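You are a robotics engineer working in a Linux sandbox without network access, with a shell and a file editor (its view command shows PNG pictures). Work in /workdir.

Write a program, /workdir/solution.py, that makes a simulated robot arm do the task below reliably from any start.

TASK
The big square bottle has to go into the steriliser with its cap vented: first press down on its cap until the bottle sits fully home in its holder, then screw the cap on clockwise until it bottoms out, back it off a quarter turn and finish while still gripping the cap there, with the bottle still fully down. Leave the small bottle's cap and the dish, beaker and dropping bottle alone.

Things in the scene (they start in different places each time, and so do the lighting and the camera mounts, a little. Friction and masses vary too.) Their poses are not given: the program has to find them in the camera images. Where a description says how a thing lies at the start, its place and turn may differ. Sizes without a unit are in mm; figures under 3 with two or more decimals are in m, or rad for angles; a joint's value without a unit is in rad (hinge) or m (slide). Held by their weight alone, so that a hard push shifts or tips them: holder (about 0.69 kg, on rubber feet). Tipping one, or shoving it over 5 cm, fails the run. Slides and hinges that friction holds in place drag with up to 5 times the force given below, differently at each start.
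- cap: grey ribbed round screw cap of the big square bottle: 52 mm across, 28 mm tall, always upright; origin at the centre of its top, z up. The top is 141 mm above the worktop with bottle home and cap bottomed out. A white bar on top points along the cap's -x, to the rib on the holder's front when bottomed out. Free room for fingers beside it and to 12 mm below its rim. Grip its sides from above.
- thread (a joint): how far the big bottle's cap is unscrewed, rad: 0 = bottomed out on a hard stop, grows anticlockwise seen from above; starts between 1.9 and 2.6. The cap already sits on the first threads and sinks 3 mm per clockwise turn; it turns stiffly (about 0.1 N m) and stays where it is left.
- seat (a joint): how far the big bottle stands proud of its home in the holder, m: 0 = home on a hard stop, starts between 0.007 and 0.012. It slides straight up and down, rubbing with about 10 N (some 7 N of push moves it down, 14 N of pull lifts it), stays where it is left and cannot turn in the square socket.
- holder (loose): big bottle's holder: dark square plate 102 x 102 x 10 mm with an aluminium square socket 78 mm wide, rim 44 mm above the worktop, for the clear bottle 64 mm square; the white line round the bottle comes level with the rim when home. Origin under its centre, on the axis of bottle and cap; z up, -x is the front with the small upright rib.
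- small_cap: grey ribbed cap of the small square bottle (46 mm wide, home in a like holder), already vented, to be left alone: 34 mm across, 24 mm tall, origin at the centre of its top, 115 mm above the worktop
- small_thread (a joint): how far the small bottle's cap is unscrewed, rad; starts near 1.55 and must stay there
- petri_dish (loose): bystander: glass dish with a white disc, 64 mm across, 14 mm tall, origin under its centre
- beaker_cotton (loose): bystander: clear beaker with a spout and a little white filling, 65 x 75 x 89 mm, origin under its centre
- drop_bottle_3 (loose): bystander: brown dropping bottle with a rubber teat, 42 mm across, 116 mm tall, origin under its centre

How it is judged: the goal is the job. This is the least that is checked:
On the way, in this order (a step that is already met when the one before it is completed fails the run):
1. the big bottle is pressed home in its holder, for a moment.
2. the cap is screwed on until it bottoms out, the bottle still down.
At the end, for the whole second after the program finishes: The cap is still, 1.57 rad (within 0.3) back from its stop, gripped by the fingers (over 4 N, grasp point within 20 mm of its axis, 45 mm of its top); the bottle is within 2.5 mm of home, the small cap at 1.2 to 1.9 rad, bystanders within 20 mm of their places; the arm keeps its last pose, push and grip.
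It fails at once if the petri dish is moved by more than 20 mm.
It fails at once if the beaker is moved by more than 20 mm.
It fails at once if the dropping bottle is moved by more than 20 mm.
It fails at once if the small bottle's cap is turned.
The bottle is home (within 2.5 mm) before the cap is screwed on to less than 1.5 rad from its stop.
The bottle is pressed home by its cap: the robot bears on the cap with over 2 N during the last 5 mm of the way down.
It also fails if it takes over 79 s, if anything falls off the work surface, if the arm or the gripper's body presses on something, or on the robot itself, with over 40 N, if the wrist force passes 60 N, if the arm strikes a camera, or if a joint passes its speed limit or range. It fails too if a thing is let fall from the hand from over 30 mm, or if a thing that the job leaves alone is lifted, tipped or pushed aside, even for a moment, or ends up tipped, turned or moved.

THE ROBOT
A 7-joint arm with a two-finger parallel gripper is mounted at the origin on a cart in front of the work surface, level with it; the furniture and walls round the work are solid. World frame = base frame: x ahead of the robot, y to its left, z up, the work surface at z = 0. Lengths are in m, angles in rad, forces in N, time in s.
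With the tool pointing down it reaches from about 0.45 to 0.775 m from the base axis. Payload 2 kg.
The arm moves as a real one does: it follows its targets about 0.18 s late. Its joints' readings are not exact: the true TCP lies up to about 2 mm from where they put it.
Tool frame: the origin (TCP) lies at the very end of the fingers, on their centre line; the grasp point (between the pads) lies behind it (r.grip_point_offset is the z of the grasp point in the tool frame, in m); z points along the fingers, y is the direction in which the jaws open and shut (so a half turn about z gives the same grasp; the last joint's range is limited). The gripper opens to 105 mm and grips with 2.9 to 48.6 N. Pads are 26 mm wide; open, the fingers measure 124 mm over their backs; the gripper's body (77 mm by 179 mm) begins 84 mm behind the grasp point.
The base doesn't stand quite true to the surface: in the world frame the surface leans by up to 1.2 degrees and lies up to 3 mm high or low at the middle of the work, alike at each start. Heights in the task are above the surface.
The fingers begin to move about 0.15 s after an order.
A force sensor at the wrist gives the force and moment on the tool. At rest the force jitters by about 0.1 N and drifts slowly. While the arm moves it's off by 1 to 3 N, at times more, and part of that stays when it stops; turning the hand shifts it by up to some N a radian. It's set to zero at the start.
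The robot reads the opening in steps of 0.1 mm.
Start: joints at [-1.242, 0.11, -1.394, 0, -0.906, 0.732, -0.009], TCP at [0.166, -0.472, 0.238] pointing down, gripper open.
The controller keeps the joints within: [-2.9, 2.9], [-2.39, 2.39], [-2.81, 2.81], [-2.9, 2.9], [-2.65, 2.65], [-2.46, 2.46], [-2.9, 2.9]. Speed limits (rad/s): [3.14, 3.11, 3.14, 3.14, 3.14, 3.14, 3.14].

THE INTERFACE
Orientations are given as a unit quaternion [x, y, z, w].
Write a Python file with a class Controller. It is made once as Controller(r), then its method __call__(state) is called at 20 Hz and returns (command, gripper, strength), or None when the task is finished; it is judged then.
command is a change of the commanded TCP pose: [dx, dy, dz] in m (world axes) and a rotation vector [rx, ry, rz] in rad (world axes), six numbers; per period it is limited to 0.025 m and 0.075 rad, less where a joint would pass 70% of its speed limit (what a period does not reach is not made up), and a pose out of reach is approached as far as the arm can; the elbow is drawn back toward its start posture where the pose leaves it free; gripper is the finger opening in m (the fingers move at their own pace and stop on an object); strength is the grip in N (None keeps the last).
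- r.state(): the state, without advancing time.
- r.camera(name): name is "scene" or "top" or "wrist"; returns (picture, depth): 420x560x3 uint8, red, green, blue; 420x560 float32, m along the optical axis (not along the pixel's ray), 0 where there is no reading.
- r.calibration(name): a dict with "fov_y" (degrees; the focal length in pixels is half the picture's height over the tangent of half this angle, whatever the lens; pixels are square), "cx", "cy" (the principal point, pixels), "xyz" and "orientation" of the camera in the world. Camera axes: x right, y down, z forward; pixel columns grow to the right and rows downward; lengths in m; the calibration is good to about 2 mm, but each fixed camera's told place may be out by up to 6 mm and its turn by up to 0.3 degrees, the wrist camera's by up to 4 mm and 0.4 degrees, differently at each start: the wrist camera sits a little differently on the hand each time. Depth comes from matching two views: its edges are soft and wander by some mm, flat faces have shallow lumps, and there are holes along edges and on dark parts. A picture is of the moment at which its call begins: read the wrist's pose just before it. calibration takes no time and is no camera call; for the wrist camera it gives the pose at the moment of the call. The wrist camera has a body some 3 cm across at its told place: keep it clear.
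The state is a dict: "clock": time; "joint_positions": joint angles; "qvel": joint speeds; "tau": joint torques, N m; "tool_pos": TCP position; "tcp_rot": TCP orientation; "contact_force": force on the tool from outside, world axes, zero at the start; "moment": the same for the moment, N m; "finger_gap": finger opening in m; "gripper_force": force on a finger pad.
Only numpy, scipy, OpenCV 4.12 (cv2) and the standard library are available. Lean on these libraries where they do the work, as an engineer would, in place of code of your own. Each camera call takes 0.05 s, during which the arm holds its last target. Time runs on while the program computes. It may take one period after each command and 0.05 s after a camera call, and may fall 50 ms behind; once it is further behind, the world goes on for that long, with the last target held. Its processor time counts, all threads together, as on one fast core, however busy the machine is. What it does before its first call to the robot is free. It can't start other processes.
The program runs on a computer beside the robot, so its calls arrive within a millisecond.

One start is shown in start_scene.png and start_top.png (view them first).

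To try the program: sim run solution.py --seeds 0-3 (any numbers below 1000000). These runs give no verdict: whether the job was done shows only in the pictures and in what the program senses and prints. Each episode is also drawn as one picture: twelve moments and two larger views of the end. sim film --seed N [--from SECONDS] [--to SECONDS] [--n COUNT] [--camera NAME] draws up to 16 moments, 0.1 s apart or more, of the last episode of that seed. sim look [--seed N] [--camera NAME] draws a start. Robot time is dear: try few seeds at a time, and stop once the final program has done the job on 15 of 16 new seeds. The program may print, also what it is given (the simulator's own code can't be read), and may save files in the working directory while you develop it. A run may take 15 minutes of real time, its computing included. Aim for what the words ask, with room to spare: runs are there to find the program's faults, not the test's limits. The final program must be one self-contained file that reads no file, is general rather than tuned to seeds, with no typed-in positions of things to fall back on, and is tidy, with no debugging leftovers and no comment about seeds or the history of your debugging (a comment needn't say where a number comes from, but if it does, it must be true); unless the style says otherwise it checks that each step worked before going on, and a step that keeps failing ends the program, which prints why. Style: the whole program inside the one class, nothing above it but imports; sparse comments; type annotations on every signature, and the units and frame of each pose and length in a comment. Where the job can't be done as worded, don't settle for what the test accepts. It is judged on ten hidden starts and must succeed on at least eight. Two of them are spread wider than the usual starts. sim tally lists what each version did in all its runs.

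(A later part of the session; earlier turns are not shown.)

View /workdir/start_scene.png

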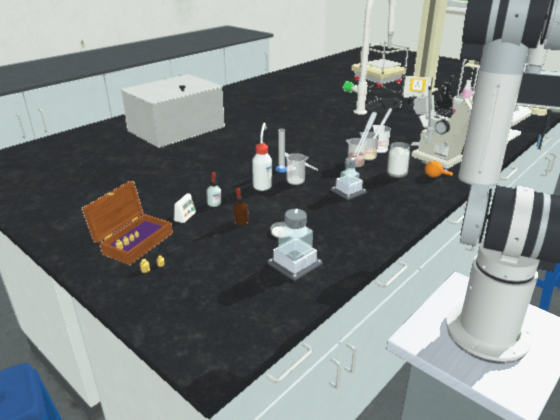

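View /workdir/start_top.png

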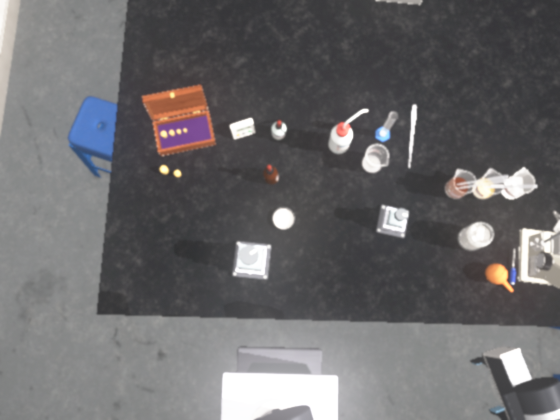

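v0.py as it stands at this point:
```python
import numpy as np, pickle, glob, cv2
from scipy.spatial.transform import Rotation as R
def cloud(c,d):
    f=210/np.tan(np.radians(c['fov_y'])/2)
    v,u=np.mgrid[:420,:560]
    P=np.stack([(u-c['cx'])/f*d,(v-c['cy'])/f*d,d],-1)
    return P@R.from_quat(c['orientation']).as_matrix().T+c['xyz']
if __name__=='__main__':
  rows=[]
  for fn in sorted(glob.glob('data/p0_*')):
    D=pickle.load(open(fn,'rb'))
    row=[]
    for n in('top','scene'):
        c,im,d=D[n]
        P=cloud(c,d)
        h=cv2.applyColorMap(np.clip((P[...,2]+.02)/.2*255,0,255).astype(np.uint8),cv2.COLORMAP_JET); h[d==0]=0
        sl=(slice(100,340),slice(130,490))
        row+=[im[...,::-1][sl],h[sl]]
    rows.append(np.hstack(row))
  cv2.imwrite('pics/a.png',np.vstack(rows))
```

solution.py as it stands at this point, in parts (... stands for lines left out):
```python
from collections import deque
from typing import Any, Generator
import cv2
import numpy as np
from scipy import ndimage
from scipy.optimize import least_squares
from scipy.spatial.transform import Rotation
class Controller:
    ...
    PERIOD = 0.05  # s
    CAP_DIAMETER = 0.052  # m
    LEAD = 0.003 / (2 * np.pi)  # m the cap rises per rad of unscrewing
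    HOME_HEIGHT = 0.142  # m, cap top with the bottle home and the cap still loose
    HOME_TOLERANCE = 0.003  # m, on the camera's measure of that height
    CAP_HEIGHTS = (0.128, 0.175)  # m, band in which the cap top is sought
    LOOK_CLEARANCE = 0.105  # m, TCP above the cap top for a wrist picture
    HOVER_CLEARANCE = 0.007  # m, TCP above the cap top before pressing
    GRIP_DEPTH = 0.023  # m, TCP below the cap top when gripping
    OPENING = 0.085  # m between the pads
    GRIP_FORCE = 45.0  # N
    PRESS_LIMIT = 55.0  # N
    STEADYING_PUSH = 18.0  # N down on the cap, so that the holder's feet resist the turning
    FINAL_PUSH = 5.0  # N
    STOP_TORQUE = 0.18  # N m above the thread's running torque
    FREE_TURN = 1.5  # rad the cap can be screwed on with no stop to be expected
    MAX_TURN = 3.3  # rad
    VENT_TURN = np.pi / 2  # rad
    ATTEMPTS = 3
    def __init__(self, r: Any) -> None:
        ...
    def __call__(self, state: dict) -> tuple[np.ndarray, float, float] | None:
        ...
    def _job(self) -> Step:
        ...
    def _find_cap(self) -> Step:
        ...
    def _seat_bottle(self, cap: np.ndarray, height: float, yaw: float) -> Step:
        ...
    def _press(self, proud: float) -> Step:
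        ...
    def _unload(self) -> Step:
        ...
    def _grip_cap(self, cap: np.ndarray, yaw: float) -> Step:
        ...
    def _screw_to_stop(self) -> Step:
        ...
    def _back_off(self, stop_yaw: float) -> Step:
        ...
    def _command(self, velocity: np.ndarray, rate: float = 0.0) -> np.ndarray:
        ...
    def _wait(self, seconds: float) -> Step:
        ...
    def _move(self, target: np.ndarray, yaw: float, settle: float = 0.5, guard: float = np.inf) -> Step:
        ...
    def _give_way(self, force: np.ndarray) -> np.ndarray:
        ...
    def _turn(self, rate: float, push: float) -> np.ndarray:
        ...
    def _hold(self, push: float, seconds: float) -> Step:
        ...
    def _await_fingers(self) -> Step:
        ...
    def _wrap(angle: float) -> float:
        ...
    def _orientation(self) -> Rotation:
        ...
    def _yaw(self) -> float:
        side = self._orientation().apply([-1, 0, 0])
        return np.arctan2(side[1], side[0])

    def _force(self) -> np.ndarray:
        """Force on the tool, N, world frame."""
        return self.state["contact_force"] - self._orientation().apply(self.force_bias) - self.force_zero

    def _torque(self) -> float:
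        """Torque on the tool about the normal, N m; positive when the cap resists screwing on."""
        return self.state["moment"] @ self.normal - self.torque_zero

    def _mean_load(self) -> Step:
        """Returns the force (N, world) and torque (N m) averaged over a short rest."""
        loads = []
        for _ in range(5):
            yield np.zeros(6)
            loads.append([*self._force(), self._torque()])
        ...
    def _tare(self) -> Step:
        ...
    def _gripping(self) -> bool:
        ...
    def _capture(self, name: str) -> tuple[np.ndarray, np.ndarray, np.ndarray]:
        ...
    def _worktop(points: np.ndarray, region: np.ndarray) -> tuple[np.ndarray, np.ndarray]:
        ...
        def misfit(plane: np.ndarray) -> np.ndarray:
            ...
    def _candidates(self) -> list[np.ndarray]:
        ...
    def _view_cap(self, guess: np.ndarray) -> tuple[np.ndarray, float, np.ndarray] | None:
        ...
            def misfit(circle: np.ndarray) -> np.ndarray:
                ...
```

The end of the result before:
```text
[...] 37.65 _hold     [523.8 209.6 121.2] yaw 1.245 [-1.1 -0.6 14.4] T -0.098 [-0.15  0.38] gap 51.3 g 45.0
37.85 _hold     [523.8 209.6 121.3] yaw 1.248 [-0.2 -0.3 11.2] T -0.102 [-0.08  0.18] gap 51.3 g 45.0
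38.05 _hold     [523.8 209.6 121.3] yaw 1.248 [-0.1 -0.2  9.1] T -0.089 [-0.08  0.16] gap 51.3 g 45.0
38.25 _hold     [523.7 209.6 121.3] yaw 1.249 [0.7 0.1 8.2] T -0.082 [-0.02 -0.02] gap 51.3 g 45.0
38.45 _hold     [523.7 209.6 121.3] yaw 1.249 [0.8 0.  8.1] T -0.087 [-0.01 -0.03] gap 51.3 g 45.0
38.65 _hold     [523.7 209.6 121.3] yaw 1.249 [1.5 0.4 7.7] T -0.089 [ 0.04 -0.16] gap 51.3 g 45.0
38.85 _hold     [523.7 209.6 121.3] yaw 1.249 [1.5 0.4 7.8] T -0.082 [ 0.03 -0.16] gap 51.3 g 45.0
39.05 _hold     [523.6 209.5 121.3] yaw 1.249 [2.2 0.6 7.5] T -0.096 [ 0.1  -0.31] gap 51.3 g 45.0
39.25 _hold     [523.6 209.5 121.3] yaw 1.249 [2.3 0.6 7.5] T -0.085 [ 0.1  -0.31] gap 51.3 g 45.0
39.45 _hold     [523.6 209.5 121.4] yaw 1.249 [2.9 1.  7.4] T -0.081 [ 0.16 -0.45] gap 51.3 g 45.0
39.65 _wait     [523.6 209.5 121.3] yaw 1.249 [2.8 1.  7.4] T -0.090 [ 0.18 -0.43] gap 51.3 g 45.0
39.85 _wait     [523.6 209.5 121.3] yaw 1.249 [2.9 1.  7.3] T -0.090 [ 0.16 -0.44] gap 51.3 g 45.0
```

```bash
cd /workdir; cat > solution.py <<'E'
from typing import Any, Generator

import cv2
import numpy as np
from scipy import ndimage
from scipy.optimize import least_squares
from scipy.spatial.transform import Rotation


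class Controller:
    """Presses the big bottle home, screws its cap down to the stop and backs it off a quarter turn.

    Positions are in m in the world frame; heights are in m above the worktop. A yaw is in rad,
    anticlockwise seen from above, from world x to the wrist camera's side of the hand.
    """

    # A step yields one command per period: [dx, dy, dz] in m, [rx, ry, rz] in rad, world axes.
    Step = Generator[np.ndarray, None, Any]

    PERIOD = 0.05  # s
    ATTEMPTS = 3
    CAP_DIAMETER = 0.052  # m
    LEAD = 0.003 / (2 * np.pi)  # m the cap rises per rad of unscrewing
    CAP_HEIGHTS = (0.128, 0.175)  # m above the worktop, band in which the cap top is sought
    HOME_HEIGHT = 0.142  # m above the worktop, cap top with the bottle home and the cap loose
    HOME_TOLERANCE = 0.0025  # m
    LOOK_CLEARANCE = 0.105  # m, TCP above the cap top for a wrist picture
    HOVER_CLEARANCE = 0.009  # m, TCP above the cap top before pressing or gripping
    GRIP_DEPTH = 0.023  # m, TCP below the cap top when gripping
    OPENING = 0.085  # m between the pads
    GRIP_FORCE = 45.0  # N
    FORCE_LIMIT = 54.0  # N at the wrist
    PUSH_BAND = (18.0, 32.0)  # N down on the gripped cap, so that the holder's feet resist the turning
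    STOP_TORQUE = 0.15  # N m above the thread's running torque
    TURN_RATE = 0.35  # rad/s
    FEELING_RATE = 0.12  # rad/s
    FREE_TURN = 1.6  # rad the cap is screwed on before slowing to feel for the stop
    MAX_TURN = 3.3  # rad
    VENT_TURN = np.pi / 2  # rad

    def __init__(self, r: Any) -> None:
        self.robot = r
        self.state: dict = {}
        self.opening = self.OPENING  # m
        self.normal = np.array([0.0, 0.0, 1.0])  # of the worktop, world frame
        self.view_error = np.zeros(3)  # m, world frame: the wrist camera's error at the work yaw
        self.force_zero = np.zeros(3)  # N, world frame
        self.force_bias = np.zeros(3)  # N, tool frame: the sensor's error that turns with the hand
        self.steps = self._job()

    def __call__(self, state: dict) -> tuple[np.ndarray, float, float] | None:
        self.state = state
        try:
            return next(self.steps), self.opening, self.GRIP_FORCE
        except StopIteration:
            print("Done: bottle home, cap bottomed out and backed off a quarter turn.")
        except RuntimeError as reason:
            print(f"Stopped: {reason}.")
        return None

    # The job

    def _job(self) -> Step:
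        cap, height, yaw = yield from self._find_cap()
        cap = yield from self._seat_bottle(cap, height, yaw)
        yield from self._grip_cap(cap, yaw)
        stop_yaw = yield from self._screw_to_stop()
        yield from self._back_off(stop_yaw)

    def _find_cap(self) -> Step:
        """Returns the cap top's centre (m, world), its height (m) and the yaw to work from (rad)."""
        for attempt in range(self.ATTEMPTS):
            candidates = self._candidates()
            if not candidates:
                yield from self._wait(0.2)
                continue
            guess = candidates[attempt % len(candidates)]  # m, world
            # Starting anticlockwise leaves the last joint room for the whole clockwise turn.
            work_yaw = np.arctan2(guess[1], guess[0]) + np.pi / 2
            looks = []
            # Looks half a turn apart carry opposite errors of the camera mount and force sensor.
            for yaw in (work_yaw - np.pi, work_yaw):
                yield from self._move(guess + self.LOOK_CLEARANCE * self.normal, yaw)
                view = self._view_cap(guess)
                if view is None:
                    break
                guess = view[0]
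                force = yield from self._mean_force()
                looks.append((*view, force))
            else:
                centres, heights, normals, forces = (np.array(column) for column in zip(*looks))
                self.normal = normals.sum(axis=0) / np.linalg.norm(normals.sum(axis=0))
                self.view_error = (centres[1] - centres[0]) / 2
                self.force_bias = self._orientation().inv().apply((forces[1] - forces[0]) / 2)
                return centres.mean(axis=0), heights.mean(), work_yaw
        raise RuntimeError("the big bottle's cap was not found")

    def _seat_bottle(self, cap: np.ndarray, height: float, yaw: float) -> Step:
        """Presses on the cap top (`cap`: m, world; `height`: m) until feel and camera agree that
        the bottle is home; returns the cap top's new centre (m, world)."""
        for _ in range(self.ATTEMPTS):
            self.opening = 0.0
            yield from self._move(cap + self.HOVER_CLEARANCE * self.normal, yaw)
            yield from self._await_fingers()
            yield from self._tare()
            felt_stop = yield from self._press(height - self.HOME_HEIGHT)
            yield from self._lift_off()
            self.opening = self.OPENING
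            yield from self._move(cap + self.LOOK_CLEARANCE * self.normal, yaw)
            view = self._view_cap(cap)
            if view is None:
                raise RuntimeError("the cap was lost from view after pressing")
            cap, height = view[0] - self.view_error, view[1]
            print(f"Pressed: stop felt {felt_stop}, cap top {height * 1e3:.1f} mm above the worktop.")
            if felt_stop and height < self.HOME_HEIGHT + self.HOME_TOLERANCE:
                return cap
        raise RuntimeError("the bottle does not go home in its holder")

    def _press(self, proud: float) -> Step:
        """Pushes down a bottle seen `proud` m above home; returns whether its stop was felt."""
        levels, pushes = [], []  # since first touch: the TCP along the normal (m, world), push (N)
        for _ in range(round(18.0 / self.PERIOD)):
            force = self._force()
            push = force @ self.normal
            if levels or push > 2.5:
                levels.append(self.state["tool_pos"] @ self.normal)
                pushes.append(push)
                travels = levels[0] - np.array(levels)  # m
                far_enough = travels[-1] > proud - self.HOME_TOLERANCE
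                sliding = np.array(pushes)[(travels > 0.0015) & (travels < travels[-1] - 0.001)]
                # At the stop the push climbs above the level at which the bottle slid.
                if far_enough and sliding.size and push > max(np.median(sliding) + 4.0, 20.0):
                    return True
                if np.linalg.norm(force) > self.FORCE_LIMIT:
                    return far_enough
            speed = np.interp(push, [25.0, 45.0], [0.005, 0.002])  # m/s
            yield self._command(self._give_way(force) - speed * self.normal)
        return False

    def _lift_off(self) -> Step:
        clear = self.state["tool_pos"] @ self.normal + 0.003  # m along the normal, world frame
        for _ in range(round(4.0 / self.PERIOD)):
            if self.state["tool_pos"] @ self.normal > clear:
                yield from self._wait(0.3)
                return
            yield self._command(0.015 * self.normal)
        raise RuntimeError("the hand does not come off the cap")

    def _grip_cap(self, cap: np.ndarray, yaw: float) -> Step:
        """Grips the sides of the cap whose top centre is `cap` (m, world) and bears down on it."""
        for _ in range(self.ATTEMPTS):
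            yield from self._move(cap + self.HOVER_CLEARANCE * self.normal, yaw)
            yield from self._tare()
            yield from self._move(cap - self.GRIP_DEPTH * self.normal, yaw, guard=10.0)
            yield from self._tare()
            self.opening = 0.0
            yield from self._wait(0.8)
            if self._gripping():
                break
            self.opening = self.OPENING
            yield from self._await_fingers()
        else:
            raise RuntimeError("the fingers do not get hold of the cap")
        for _ in range(round(4.0 / self.PERIOD)):
            if self._force() @ self.normal > self.PUSH_BAND[0]:
                yield from self._wait(0.3)
                return
            yield self._command(self._give_way(self._force()) - 0.003 * self.normal)
        raise RuntimeError("the fingers slide down the cap")

    def _screw_to_stop(self) -> Step:
        """Turns clockwise until the torque climbs; returns the hand's yaw at the stop (rad)."""
        yaw, turned, rate = self._yaw(), 0.0, 0.0  # rad, rad, rad/s
        torques = []  # N m, since the thread began to run
        for _ in range(round(25.0 / self.PERIOD)):
            turned += self._wrap(yaw - self._yaw())
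            yaw = self._yaw()
            if turned > self.MAX_TURN:
                break
            if turned > 0.15:
                torques.append(self.state["moment"] @ self.normal)
            if len(torques) > 20:
                rise = np.mean(torques[-2:]) - np.median(torques[-60:-5])
                if rise > self.STOP_TORQUE:
                    if turned < self.FREE_TURN - 0.4:
                        raise RuntimeError(f"the cap jammed after only {turned:.2f} rad")
                    print(f"Bottomed out after {turned:.2f} rad.")
                    return yaw
            rate = min(rate + 0.05, self.TURN_RATE if turned < self.FREE_TURN else self.FEELING_RATE)
            yield self._turn(-rate)
        raise RuntimeError("the cap's stop was not felt")

    def _back_off(self, stop_yaw: float) -> Step:
        """Unscrews a quarter turn from the hand's yaw at the stop (rad) and stays gripping."""
        rate = self.FEELING_RATE  # rad/s
        for _ in range(round(10.0 / self.PERIOD)):
            remaining = self._wrap(stop_yaw + self.VENT_TURN - self._yaw())  # rad
            if remaining < 0.015:
                break
            rate = min(rate + 0.05, self.TURN_RATE, 0.03 + 1.5 * remaining)
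            yield self._turn(rate)
        yield from self._wait(1.0)
        vented = self._wrap(self._yaw() - stop_yaw)  # rad
        push = self._force() @ self.normal
        print(f"Backed off {vented:.2f} rad, bearing down with {push:.0f} N.")
        if not self._gripping():
            raise RuntimeError("the grip was lost at the end")
        if abs(vented - self.VENT_TURN) > 0.1:
            raise RuntimeError("the cap did not come back a quarter turn")
        if push < 0.0:
            raise RuntimeError("the hand is pulling the bottle up")

    # Motion

    def _command(self, velocity: np.ndarray, rate: float = 0.0) -> np.ndarray:
        """One period at `velocity` (m/s, world), turning at `rate` (rad/s) about the normal."""
        return np.concatenate([velocity, rate * self.normal]) * self.PERIOD

    def _wait(self, seconds: float) -> Step:
        for _ in range(round(seconds / self.PERIOD)):
            yield np.zeros(6)

    def _move(self, target: np.ndarray, yaw: float, guard: float = np.inf) -> Step:
        """Takes the TCP to `target` (m, world) on an arc round the base, square to the worktop.

        The hand ends at `yaw` (rad); a force over `guard` (N) on the way ends the program.
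        """
        for _ in range(self.ATTEMPTS):
            position = self.state["tool_pos"]  # m, world
            # Radius (m), azimuth (rad) and z (m) in the world frame.
            start, end = (np.array([np.hypot(p[0], p[1]), np.arctan2(p[1], p[0]), p[2]])
                          for p in (position, target))
            # Counted from the arm's own direction, the turn never passes the last joint's limits.
            turn = self._wrap(yaw - end[1]) - self._wrap(self._yaw() - start[1]) + end[1] - start[1]
            lean = np.cross(self._orientation().apply([0, 0, 1]), -self.normal)  # rad, world
            length = np.linalg.norm((end - start) * [1.0, max(start[0], end[0]), 1.0])  # m
            seconds = 0.5 + max(3.2 * np.sqrt(length), 1.1 * abs(turn))
            shares = (1 - np.cos(np.linspace(0, np.pi, round(seconds / self.PERIOD) + 1))) / 2
            for share, step in zip(shares[1:], np.diff(shares)):
                if np.linalg.norm(self._force()) > guard:
                    raise RuntimeError("the fingers met something on the way")
                radius, azimuth, z = start + share * (end - start)
                waypoint = np.array([radius * np.cos(azimuth), radius * np.sin(azimuth), z])
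                yield np.concatenate([waypoint - position, step * (turn * self.normal + lean)])
                position = waypoint
            yield from self._wait(0.5)
            if (np.linalg.norm(self.state["tool_pos"] - target) < 0.003
                    and abs(self._wrap(self._yaw() - yaw)) < 0.03):
                return
        raise RuntimeError(f"the arm does not reach {np.round(target, 3)}")

    def _give_way(self, force: np.ndarray) -> np.ndarray:
        """Velocity (m/s, world) that relieves the sideways part of `force` (N, world)."""
        sideways = force - (force @ self.normal) * self.normal
        size = np.linalg.norm(sideways)
        return sideways / max(size, 1e-6) * np.clip(0.0008 * (size - 0.5), 0.0, 0.004)

    def _turn(self, rate: float) -> np.ndarray:
        """Follows the thread at `rate` (rad/s, anticlockwise), bearing down on the cap."""
        force = self._force()
        if not self._gripping():
            raise RuntimeError("the grip was lost while turning the cap")
        if np.linalg.norm(force) > self.FORCE_LIMIT:
            raise RuntimeError("the force on the cap grew too large")
        # The joints stick and slip, so the push is corrected only outside a wide band.
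        push = force @ self.normal
        rise = self.LEAD * rate + 0.0003 * (push - np.clip(push, *self.PUSH_BAND))  # m/s
        return self._command(self._give_way(force) + rise * self.normal, rate)

    def _await_fingers(self) -> Step:
        for _ in range(round(3.0 / self.PERIOD)):
            if abs(self.state["finger_gap"] - self.opening) < 0.003:
                return
            yield np.zeros(6)
        raise RuntimeError("the fingers do not reach their opening")

    # Feel

    @staticmethod
    def _wrap(angle: float) -> float:
        return (angle + np.pi) % (2 * np.pi) - np.pi

    def _orientation(self) -> Rotation:
        return Rotation.from_quat(self.state["tcp_rot"])

    def _yaw(self) -> float:
        side = self._orientation().apply([-1, 0, 0])
        return np.arctan2(side[1], side[0])

    def _force(self) -> np.ndarray:
        """Force on the tool, N, world frame."""
        return self.state["contact_force"] - self._orientation().apply(self.force_bias) - self.force_zero

    def _mean_force(self) -> Step:
        """Returns the force (N, world) averaged over a short rest."""
        forces = []
        for _ in range(5):
            yield np.zeros(6)
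            forces.append(self._force())
        return np.mean(forces, axis=0)

    def _tare(self) -> Step:
        offset = yield from self._mean_force()
        self.force_zero += offset

    def _gripping(self) -> bool:
        return (abs(self.state["finger_gap"] - self.CAP_DIAMETER) < 0.005
                and self.state["gripper_force"] > self.GRIP_FORCE / 2)

    # Sight

    def _capture(self, name: str) -> tuple[np.ndarray, np.ndarray, np.ndarray]:
        """Returns the camera's place (m, world), its pixels' rays (world axes) and their points
        (m, world; NaN where there is no reading)."""
        calibration = self.robot.calibration(name)
        _, depth = self.robot.camera(name)
        focal = depth.shape[0] / 2 / np.tan(np.radians(calibration["fov_y"]) / 2)
        rows, columns = np.indices(depth.shape)
        rays = np.dstack([(columns - calibration["cx"]) / focal, (rows - calibration["cy"]) / focal,
                          np.ones(depth.shape)])
        rays = rays @ Rotation.from_quat(calibration["orientation"]).as_matrix().T
        origin = np.asarray(calibration["xyz"])
        return origin, rays, origin + rays * np.where(depth > 0, depth, np.nan)[..., None]

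    @staticmethod
    def _worktop(points: np.ndarray, region: np.ndarray) -> tuple[np.ndarray, np.ndarray]:
        """Fits the worktop to the `points` (m, world) in `region`; returns its normal (world) and
        every point's height (m)."""
        sample = points[region & (np.abs(points[..., 2]) < 0.03)][::13]
        if len(sample) < 100:
            raise RuntimeError("the worktop is not seen")
        design = np.column_stack([sample[:, :2], np.ones(len(sample))])

        def misfit(plane: np.ndarray) -> np.ndarray:
            return design @ plane - sample[:, 2]

        plane = least_squares(misfit, [0, 0, np.median(sample[:, 2])], loss="cauchy", f_scale=0.002).x
        normal = np.array([-plane[0], -plane[1], 1.0])
        return normal / np.linalg.norm(normal), points @ normal - plane[2]

    def _candidates(self) -> list[np.ndarray]:
        """Tops (m, world) in the top camera's view that could be the big cap, likeliest first."""
        _, _, points = self._capture("top")
        # Ahead of the robot and within 0.8 m of its base axis.
        in_reach = (points[..., 0] > 0.25) & (np.hypot(points[..., 0], points[..., 1]) < 0.8)
        _, heights = self._worktop(points, in_reach)
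        labels, count = ndimage.label(in_reach & (heights > self.CAP_HEIGHTS[0]))
        ranked = []
        for label in range(1, count + 1):
            blob = labels == label
            top = np.percentile(heights[blob], 75)  # m above the worktop
            if blob.sum() < 40 or top > self.CAP_HEIGHTS[1]:
                continue
            centre = points[blob & (heights > top - 0.015)].mean(axis=0)
            diameter = 2 * np.sqrt(2 * points[blob][:, :2].var(axis=0).sum())  # m, taken as a disc
            misfit = abs(diameter - self.CAP_DIAMETER) + abs(top - np.mean(self.CAP_HEIGHTS))
            ranked.append((misfit, label, centre))
        return [centre for _, _, centre in sorted(ranked)]

    def _view_cap(self, guess: np.ndarray) -> tuple[np.ndarray, float, np.ndarray] | None:
        """Measures the cap near `guess` (m, world) in three wrist pictures.

        Returns its top's centre (m, world), its height (m) and the worktop's normal (world).
        """
        views = [view for view in (self._fit_cap(guess) for _ in range(3)) if view is not None]
        if not views:
            return None
        return tuple(np.mean(column, axis=0) for column in zip(*views))

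    def _fit_cap(self, guess: np.ndarray) -> tuple[np.ndarray, float, np.ndarray] | None:
        """As `_view_cap`, for one picture."""
        origin, rays, points = self._capture("wrist")
        offset = np.linalg.norm(points[..., :2] - guess[:2], axis=-1)  # m, world x and y
        normal, heights = self._worktop(points, (offset > 0.08) & (offset < 0.25))
        face = (offset < 0.06) & (heights > self.CAP_HEIGHTS[0]) & (heights < self.CAP_HEIGHTS[1])
        if face.sum() < 300:
            return None
        height = np.median(heights[face])
        z = np.median(points[face][:, 2])  # m, world
        face = ndimage.binary_closing(face & (np.abs(heights - height) < 0.004), iterations=2)
        contours, _ = cv2.findContours(face.astype(np.uint8), cv2.RETR_EXTERNAL, cv2.CHAIN_APPROX_NONE)
        if not contours:
            return None
        columns, rows = max(contours, key=cv2.contourArea)[:, 0].T
        rim = origin + rays[rows, columns] * (z - origin[2]) / rays[rows, columns, 2:]  # m, world

        def misfit(circle: np.ndarray) -> np.ndarray:
            return np.linalg.norm(rim[:, :2] - circle[:2], axis=1) - circle[2]

        fit = least_squares(misfit, [*rim[:, :2].mean(axis=0), self.CAP_DIAMETER / 2],
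                            loss="cauchy", f_scale=0.001)
        if abs(2 * fit.x[2] - self.CAP_DIAMETER) > 0.01 or np.median(np.abs(fit.fun)) > 0.002:
            return None
        return np.array([*fit.x[:2], z]), height, normal
E
cat > devtail.py <<'E'

import pickle, time
Base = Controller
class Controller(Base):
    def __init__(s, r):
        s.log=[]; s.pics=[]; s.ph=''; super().__init__(r)
    def __call__(s, st):
        out=super().__call__(st)
        g=s.steps; names=[]
        while g is not None and hasattr(g,'gi_code'):
            names.append(g.gi_code.co_name); g=g.gi_yieldfrom
        s.log.append((names,st,s._force(),st['moment']@s.normal,s._yaw(),None if out is None else out[0]))
        if out is None:
            for ph in ('_press','_lift_off','_grip_cap','_screw_to_stop','_back_off'):
                L=[l for l in s.log if ph in l[0]]
                if not L: continue
                F=np.array([l[2] for l in L]); T=np.array([l[3] for l in L])
                print('  %-15s lat max %.1f  fz min/med/max %.1f %.1f %.1f  T min/med/max %.2f %.2f %.2f'%(ph,np.hypot(F[:,0],F[:,1]).max(),F[:,2].min(),np.median(F[:,2]),F[:,2].max(),T.min(),np.median(T),T.max()))
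            tag='%d'%(time.time()*1000%1e8); print('tag',tag)
            pickle.dump((s.log,s.pics),open('/workdir/data/d_%s.pkl'%tag,'wb'))
        return out
    def _view_cap(s,g):
        v=super()._view_cap(g)
        s.pics.append((s.robot.calibration('wrist'),*s.robot.camera('wrist'),v))
        print('  view t=%.1f'%s.state['clock'],None if v is None else '%s %.1f'%((v[0]*1e3).round(1),v[1]*1e3),s.state['joint_positions'].round(2))
        return v
    def _candidates(s):
        c=super()._candidates(); print('  cands',[x.round(3) for x in c]); return c
    def _find_cap(s):
        s.found=yield from super()._find_cap()
        return s.found
    def _job(s):
        yield from super()._job()
        print('  END t=%.1f'%s.state['clock'],s._force().round(1),s.state['tool_pos'].round(4))
        y=s._yaw()
        yield from s._wait(1)
        print('  +1s',s._force().round(1),s.state['tool_pos'].round(4),'dyaw %.4f'%(s._yaw()-y))
        s.opening=s.OPENING
        yield from s._await_fingers()
        cap,h,yaw=s.found
        yield from s._move(cap+[0,0,.07],s._yaw())
        yield from s._move(cap+[0,0,.105],yaw)
        s._view_cap(cap)
        yield from s._move(cap+[0,0,.105],yaw-np.pi)
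        s._view_cap(cap)
E
cat > insp.py <<'E'
# rectified cap-top and holder views, before and after; bar angle relative to the holder
import sys,pickle,numpy as np,cv2
from v0 import cloud,R
def rect(c,im,ctr,z,half,n=220):
    g=np.linspace(half,-half,n); X,Y=np.meshgrid(g,g,indexing='ij')
    P=np.stack([X+ctr[0],Y+ctr[1],np.full_like(X,z)],-1)
    Q=(P-c['xyz'])@R.from_quat(c['orientation']).as_matrix(); f=210/np.tan(np.radians(c['fov_y'])/2)
    return cv2.remap(im,(Q[...,0]/Q[...,2]*f+c['cx']).astype('f4'),(Q[...,1]/Q[...,2]*f+c['cy']).astype('f4'),cv2.INTER_CUBIC),X,Y
def bar(pics):
    A=np.radians(np.arange(0,360,1.)); best=np.zeros(360)
    for c,im,d,v in pics:
        I,X,Y=rect(c,im,v[0],v[0][2],.03); G=np.log(I.mean(-1)+5).astype('f4')
        def samp(r,a,o): 
            x=r*np.cos(a)-o*np.sin(a); y=r*np.sin(a)+o*np.cos(a)
            return cv2.remap(G,((.03-y)/.06*219).astype('f4'),((.03-x)/.06*219).astype('f4'),cv2.INTER_LINEAR)
        r,a=np.meshgrid(np.linspace(.009,.021,13),A)
        best+=np.clip(np.minimum(samp(r,a,0)-samp(r,a,.0045),samp(r,a,0)-samp(r,a,-.0045)),-.1,1).mean(1)
    w=np.clip(best-best.max()*.6,0,None); w[np.cos(A-A[best.argmax()])<.9]=0
    return np.angle((w*np.exp(1j*A)).sum()),best.max()
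def sq(pics):
    Q=[]
    for c,im,d,v in pics:
        P=cloud(c,d); H=P[...,2]-v[0][2]+v[1]; q=P[...,:2]-v[0][:2]
        Q.append(q[(d>0)&(H>.03)&(H<.11)&(np.linalg.norm(q,axis=-1)<.065)])
    Q=np.vstack(Q); z=Q[:,0]+1j*Q[:,1]
    A=np.radians(np.arange(0,90,.25)); s=[]
    for a in A:
        w=z*np.exp(-1j*a); s.append((np.maximum(abs(w.real),abs(w.imag))**8).mean())
    return A[np.argmin(s)]
rows=[]
for tag in sys.argv[1:]:
    log,pics=pickle.load(open('data/d_%s.pkl'%tag,'rb'))
    b0,q0=bar(pics[:2]); b1,q1=bar(pics[-2:]); h0=sq(pics[:2]); h1=sq(pics[-2:])
    k=np.round((b0-2.25-h0)/(np.pi/2)); rib=h0+k*np.pi/2; dh=(h1-h0+np.pi/4)%(np.pi/2)-np.pi/4
    m0=(pics[0][3][0]+pics[1][3][0])/2; m1=(pics[-1][3][0]+pics[-2][3][0])/2
    print(tag,'thread start %.2f end %.2f (bar quality %.2f %.2f) holder turned %.3f moved %.1f mm, end height %.1f'%((b0-rib)%(2*np.pi),(b1-rib-dh)%(2*np.pi),q0,q1,dh,np.linalg.norm((m1-m0)[:2])*1e3,(pics[-1][3][1]+pics[-2][3][1])*500))
    row=[]
    for (c,im,d,v),b in zip(pics[:2]+pics[-2:],(b0,b0,b1,b1)):
        I=rect(c,im,v[0],v[0][2],.04)[0].copy(); J=rect(c,im,v[0],v[0][2]-v[1]+.044,.075)[0].copy()
        for K,a in((I,b),(J,rib)): cv2.line(K,(int(110-85*np.sin(a)),int(110-85*np.cos(a))),(int(110-108*np.sin(a)),int(110-108*np.cos(a))),(255,0,0),1)
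        row+=[I,J]
    rows.append(np.hstack(row)[...,::-1])
cv2.imwrite('pics/a.png',np.vstack(rows))
E
cat solution.py devtail.py > dev.py; sim run dev.py --seeds 3-6 | tee out.txt; python3 insp.py $(grep -oP 'tag \K\d+' out.txt)
```

View /workdir/pics/a.png

```text
seed 3: ran (56.9 s)
  peaks (forces smoothed over 0.04 s; joint_speed as a share of its limit): {'wrist_N': 33.13, 'joint_speed': 0.4}
  printed:
      cands [array([ 0.424, -0.124,  0.159])]
      view t=3.2 [ 426.5 -123.9  152.4] 150.6 [-0.29 -0.05 -1.49  0.   -0.97  0.73  1.56]
      view t=8.2 [ 423.7 -120.8  152.5] 150.6 [-0.29 -0.04 -1.5  -0.   -0.97  0.72 -1.58]
      view t=18.9 [ 423.7 -120.8  143.9] 142.1 [-0.3  -0.05 -1.5   0.01 -0.97  0.72 -1.59]
    Pressed: stop felt True, cap top 142.1 mm above the worktop.
    Bottomed out after 2.60 rad.
    Backed off 1.57 rad, bearing down with 28 N.
      END t=44.0 [-0.5 -0.7 27.7] [ 0.4245 -0.1225  0.1201]
      +1s [-0.5 -0.7 27.8] [ 0.4245 -0.1225  0.1201] dyaw 0.0001
      view t=50.8 [ 423.7 -120.7  143.5] 141.6 [-0.3  -0.05 -1.5   0.01 -0.97  0.72 -1.59]
      view t=55.4 [ 426.6 -123.8  143.5] 141.7 [-0.3  -0.05 -1.5   0.01 -0.97  0.72  1.55]
    Done: bottle home, cap bottomed out and backed off a quarter turn.
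      _press          lat max 2.7  fz min/med/max -0.2 0.1 19.3  T min/med/max -0.02 -0.00 0.01
      _lift_off       lat max 3.5  fz min/med/max -0.3 14.0 23.8  T min/med/max -0.02 -0.00 0.01
      _grip_cap       lat max 6.1  fz min/med/max -0.6 0.1 23.1  T min/med/max -0.12 -0.01 0.01
      _screw_to_stop  lat max 6.4  fz min/med/max 17.2 26.9 32.6  T min/med/max -0.13 0.10 0.24
      _back_off       lat max 5.8  fz min/med/max 16.9 27.7 33.6  T min/med/max -0.15 -0.13 0.54
    tag 14539331
seed 4: ran (56.6 s)
  peaks (forces smoothed over 0.04 s; joint_speed as a share of its limit): {'wrist_N': 36.99, 'joint_speed': 0.4}
  printed:
      cands [array([0.569, 0.292, 0.15 ])]
      view t=4.4 [579.8 295.9 153.5] 152.8 [ 0.47  0.49 -0.92 -0.   -0.78  0.95  1.56]
      view t=9.3 [575.9 297.4 153.4] 152.8 [ 0.47  0.52 -0.87 -0.   -0.76  0.99 -1.58]
      view t=19.7 [575.9 297.3 143.1] 142.5 [ 0.46  0.5  -0.89  0.01 -0.78  0.97 -1.58]
    Pressed: stop felt True, cap top 142.5 mm above the worktop.
    Bottomed out after 2.57 rad.
    Backed off 1.57 rad, bearing down with 29 N.
      END t=44.9 [-0.4 -0.3 29.5] [0.5788 0.2972 0.1191]
      +1s [-0.4 -0.3 29.5] [0.5788 0.2972 0.1191] dyaw 0.0001
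      view t=50.5 [576.  297.2 142.7] 142.0 [ 0.46  0.51 -0.88  0.01 -0.77  0.97 -1.58]
      view t=55.1 [580.7 295.7 142.6] 142.0 [ 0.46  0.51 -0.89  0.01 -0.76  0.98  1.56]
    Done: bottle home, cap bottomed out and backed off a quarter turn.
      _press          lat max 2.3  fz min/med/max -0.2 8.7 19.6  T min/med/max -0.05 -0.03 -0.02
      _lift_off       lat max 3.0  fz min/med/max -0.6 12.7 23.3  T min/med/max -0.04 -0.03 -0.01
      _grip_cap       lat max 2.5  fz min/med/max -0.7 0.0 18.6  T min/med/max -0.07 -0.03 -0.01
      _screw_to_stop  lat max 4.9  fz min/med/max 15.1 25.4 28.3  T min/med/max -0.06 0.08 0.20
      _back_off       lat max 6.8  fz min/med/max 25.3 30.0 36.2  T min/med/max -0.18 -0.15 0.50
    tag 14540784
seed 5: ran (51.05 s)
  peaks (forces smoothed over 0.04 s; joint_speed as a share of its limit): {'wrist_N': 35.95, 'joint_speed': 0.4}
  printed:
      cands [array([ 0.501, -0.101,  0.151])]
      view t=3.4 [ 507.2 -105.2  150.3] 154.4 [-0.21  0.13 -1.33  0.   -0.91  0.77  1.56]
      view t=8.3 [508.4 -98.4 150.3] 154.4 [-0.21  0.15 -1.31 -0.   -0.9   0.78 -1.59]
      view t=18.6 [508.2 -98.3 138.9] 143.0 [-0.22  0.15 -1.31  0.01 -0.9   0.78 -1.59]
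    Pressed: stop felt True, cap top 143.0 mm above the worktop.
    Bottomed out after 2.10 rad.
    Backed off 1.57 rad, bearing down with 31 N.
      END t=39.9 [-0.  -0.2 30.9] [ 0.5079 -0.1017  0.1152]
      +1s [ 0.  -0.2 31. ] [ 0.5079 -0.1017  0.1152] dyaw 0.0001
      view t=44.9 [508.2 -98.2 138.6] 142.6 [-0.22  0.15 -1.31  0.01 -0.9   0.77 -1.59]
      view t=49.5 [ 506.9 -105.1  138.5] 142.6 [-0.22  0.15 -1.31  0.01 -0.9   0.78  1.55]
    Done: bottle home, cap bottomed out and backed off a quarter turn.
      _press          lat max 2.6  fz min/med/max -0.2 8.6 18.5  T min/med/max -0.12 -0.09 -0.08
      _lift_off       lat max 3.6  fz min/med/max -0.8 13.2 23.1  T min/med/max -0.11 -0.09 -0.08
      _grip_cap       lat max 4.0  fz min/med/max -0.6 -0.0 23.4  T min/med/max -0.11 -0.10 -0.07
      _screw_to_stop  lat max 5.0  fz min/med/max 23.6 30.0 36.0  T min/med/max -0.10 0.05 0.19
      _back_off       lat max 1.7  fz min/med/max 27.2 30.6 35.0  T min/med/max -0.24 -0.20 0.50
    tag 14536540
seed 6: ran (51.35 s)
  peaks (forces smoothed over 0.04 s; joint_speed as a share of its limit): {'wrist_N': 34.3, 'joint_speed': 0.4}
  printed:
      cands [array([0.456, 0.254, 0.15 ])]
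      view t=4.1 [458.  256.2 156.4] 149.8 [ 0.5   0.16 -1.3  -0.   -0.9   0.78  1.56]
      view t=9.0 [455.7 257.6 156.5] 149.9 [ 0.5   0.17 -1.28 -0.   -0.9   0.8  -1.58]
      view t=20.0 [455.7 257.5 148.5] 141.9 [ 0.5   0.16 -1.29  0.01 -0.9   0.79 -1.58]
    Pressed: stop felt True, cap top 141.9 mm above the worktop.
    Bottomed out after 2.00 rad.
    Backed off 1.57 rad, bearing down with 34 N.
      END t=40.1 [ 0.8 -1.1 33.8] [0.4569 0.2566 0.1248]
      +1s [ 0.9 -1.1 33.8] [0.4569 0.2566 0.1248] dyaw 0.0001
      view t=45.2 [455.4 257.7 148.3] 141.7 [ 0.5   0.16 -1.29  0.01 -0.9   0.79 -1.58]
      view t=49.9 [457.7 256.4 148.4] 141.8 [ 0.49  0.16 -1.29  0.01 -0.9   0.79  1.56]
    Done: bottle home, cap bottomed out and backed off a quarter turn.
      _press          lat max 3.3  fz min/med/max -0.3 0.1 19.7  T min/med/max 0.11 0.13 0.14
      _lift_off       lat max 3.9  fz min/med/max -0.8 14.6 24.2  T min/med/max 0.11 0.13 0.14
      _grip_cap       lat max 4.5  fz min/med/max -0.5 0.0 23.0  T min/med/max 0.10 0.12 0.14
      _screw_to_stop  lat max 4.9  fz min/med/max 23.2 27.0 31.6  T min/med/max 0.12 0.20 0.36
      _back_off       lat max 3.0  fz min/med/max 25.4 30.2 34.2  T min/med/max -0.08 -0.03 0.65
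    tag 14537638
seed 3 drawn, picture: /workdir/pics/film_14_3.png
seed 4 drawn, picture: /workdir/pics/film_14_4.png
seed 5 drawn, picture: /workdir/pics/film_14_5.png
seed 6 drawn, picture: /workdir/pics/film_14_6.png
4 run
14539331 thread start 2.60 end 1.57 (bar quality 0.59 0.94) holder turned 0.004 moved 0.1 mm, end height 141.7
14540784 thread start 2.55 end 1.56 (bar quality 1.16 0.53) holder turned -0.013 moved 0.5 mm, end height 142.0
14536540 thread start 2.10 end 1.52 (bar quality 0.65 0.93) holder turned 0.087 moved 0.3 mm, end height 142.6
14537638 thread start 1.93 end 1.56 (bar quality 0.71 0.39) holder turned -0.044 moved 0.3 mm, end height 141.8
```

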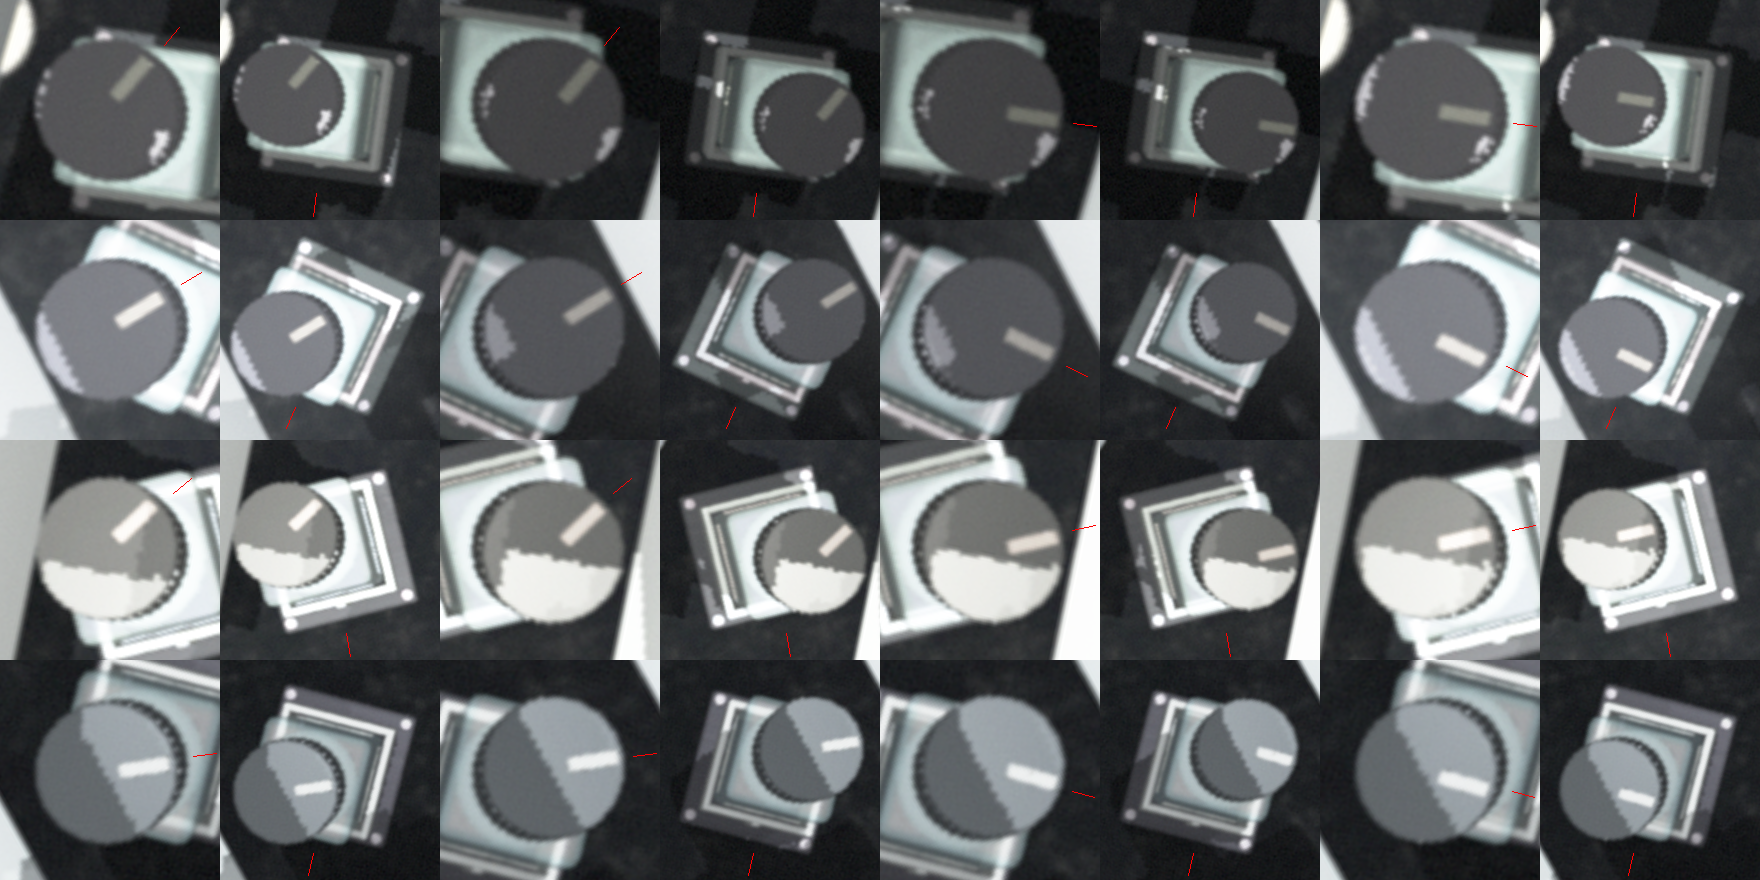

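```bash
cd /workdir; python3 - <<'E'
s=open('solution.py').read()
s=s.replace("PUSH_BAND = (18.0, 32.0)","PUSH_BAND = (15.0, 28.0)")
s=s.replace("    MAX_TURN = 3.3  # rad\n","    STOP_RANGE = (1.2, 3.3)  # rad of screwing on within which the stop is believed\n")
s=s.replace("turned > self.MAX_TURN","turned > self.STOP_RANGE[1]")
old=s[s.index("            if turned > 0.15:"):s.index("            rate = min(rate + 0.05, self.TURN_RATE if")]
new='''            if turned > 0.15:
                torques.append(self._torque())
            threshold = np.median(torques[-60:]) + self.STOP_TORQUE if len(torques) > 10 else np.inf
            if self._torque() > threshold:
                # A hard stop keeps the torque up while the hand rests; a passing jolt does not.
                yield from self._wait(0.3)
                if self._torque() > threshold:
                    if turned < self.STOP_RANGE[0]:
                        raise RuntimeError(f"the cap jammed after only {turned:.2f} rad")
                    print(f"Bottomed out after {turned:.2f} rad.")
                    return yaw
'''
s=s.replace(old,new)
s=s.replace('''    def _mean_force(self)''','''    def _torque(self) -> float:
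        """Torque on the tool about the normal, N m; it grows as the cap resists screwing on."""
        return self.state["moment"] @ self.normal

    def _mean_force(self)''')
open('solution.py','w').write(s)
E
cat solution.py - > probe2.py <<'E'

Base=Controller
class Controller(Base):
    def _job(s):
        _,_,P=s._capture('top')
        c=s._candidates()
        print('C',[(x.round(3).tolist(),round(float(np.hypot(*x[:2])),3)) for x in c])
        yield np.zeros(6)
E
cat solution.py - > probe3.py <<'E'

Base=Controller
class Controller(Base):
    def _job(s):
        for r,az in ((.76,.6),(.70,.6),(.37,.6),(.37,-.5),(.72,-.45)):
            for z,dy in ((.265,-1.57),(.265,1.57)):
                t=np.array([r*np.cos(az),r*np.sin(az),z])
                try: yield from s._move(t,az+dy)
                except RuntimeError as e: print(e)
                print(r,az,z,'t %.1f'%s.state['clock'],(s.state['tool_pos']-t).round(4),s.state['joint_positions'].round(2),s._force().round(1))
E
sim run probe2.py --seeds 100-123 | grep -E '^ +C'; sim run probe3.py --seeds 1
```

```text
    C [([0.608, 0.143, 0.153], 0.624)]
    C [([0.597, -0.151, 0.139], 0.615)]
    C [([0.391, 0.198, 0.158], 0.438)]
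    C [([0.388, -0.301, 0.15], 0.491)]
    C [([0.499, 0.247, 0.155], 0.557)]
    C [([0.636, 0.212, 0.146], 0.671)]
    C [([0.558, -0.241, 0.144], 0.608)]
    C [([0.699, 0.069, 0.154], 0.702)]
    C [([0.572, 0.289, 0.142], 0.641)]
    C [([0.556, -0.117, 0.148], 0.568)]
    C [([0.62, -0.101, 0.144], 0.629)]
    C [([0.501, 0.047, 0.149], 0.503)]
    C [([0.477, 0.222, 0.148], 0.526)]
    C [([0.457, 0.129, 0.154], 0.475)]
    C [([0.459, -0.264, 0.153], 0.53)]
    C [([0.534, -0.286, 0.141], 0.606)]
    C [([0.412, 0.311, 0.151], 0.516)]
    C [([0.702, 0.014, 0.153], 0.702)]
    C [([0.49, -0.184, 0.142], 0.523)]
    C [([0.64, 0.235, 0.151], 0.681)]
    C [([0.579, 0.108, 0.145], 0.589)]
    C [([0.619, 0.179, 0.154], 0.644)]
    C [([0.552, 0.219, 0.145], 0.594)]
    C [([0.536, -0.087, 0.147], 0.543)]
seed 1: ran (47.3 s)
  peaks (forces smoothed over 0.04 s; joint_speed as a share of its limit): {'wrist_N': 0.37, 'joint_speed': 0.4}
  printed:
    0.76 0.6 0.265 t 4.8 [ 0.0012 -0.      0.0007] [ 0.59  0.92 -0.31 -0.   -0.5   1.41  1.56] [0.5 0.5 0.3]
    0.76 0.6 0.265 t 9.2 [-0.0008 -0.0007 -0.0001] [ 0.59  0.91 -0.35 -0.   -0.46  1.42 -1.58] [-2.8  3.1  0. ]
    0.7 0.6 0.265 t 13.7 [-0.0011  0.0003 -0.0005] [ 0.59  0.67 -0.68 -0.   -0.64  1.15  1.56] [ 0.5  0.4 -0.1]
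    0.7 0.6 0.265 t 18.1 [0.0002 0.0014 0.0006] [ 0.6   0.68 -0.65 -0.   -0.66  1.15 -1.58] [-2.8  3.1  0. ]
    0.37 0.6 0.265 t 22.6 [-0.     -0.0005 -0.0002] [ 0.59 -0.24 -1.65  0.   -1.03  0.7   1.56] [0.5 0.6 0.3]
    0.37 0.6 0.265 t 27.1 [ 0.0008 -0.0016 -0.    ] [ 0.58 -0.24 -1.64 -0.   -1.04  0.69 -1.58] [-2.9  3.   0.2]
    0.37 -0.5 0.265 t 32.7 [-0.0002  0.0008  0.0003] [-0.51 -0.24 -1.65 -0.   -1.04  0.69  1.56] [-1.7 -0.3  0.3]
    0.37 -0.5 0.265 t 37.1 [-0.0006 -0.0002 -0.0006] [-0.51 -0.24 -1.64 -0.   -1.04  0.69 -1.58] [-0.7  3.7  0.3]
    0.72 -0.45 0.265 t 41.5 [0.0011 0.0001 0.001 ] [-0.46  0.75 -0.55 -0.   -0.65  1.19  1.56] [-1.7 -0.5  0.6]
    0.72 -0.45 0.265 t 46.0 [-0.0004  0.0008 -0.0007] [-0.46  0.75 -0.57 -0.   -0.62  1.21 -1.58] [-1.   3.6  0.2]
    Done: bottle home, cap bottomed out and backed off a quarter turn.
seed 1 drawn, picture: /workdir/pics/film_39_1.png
1 run
```

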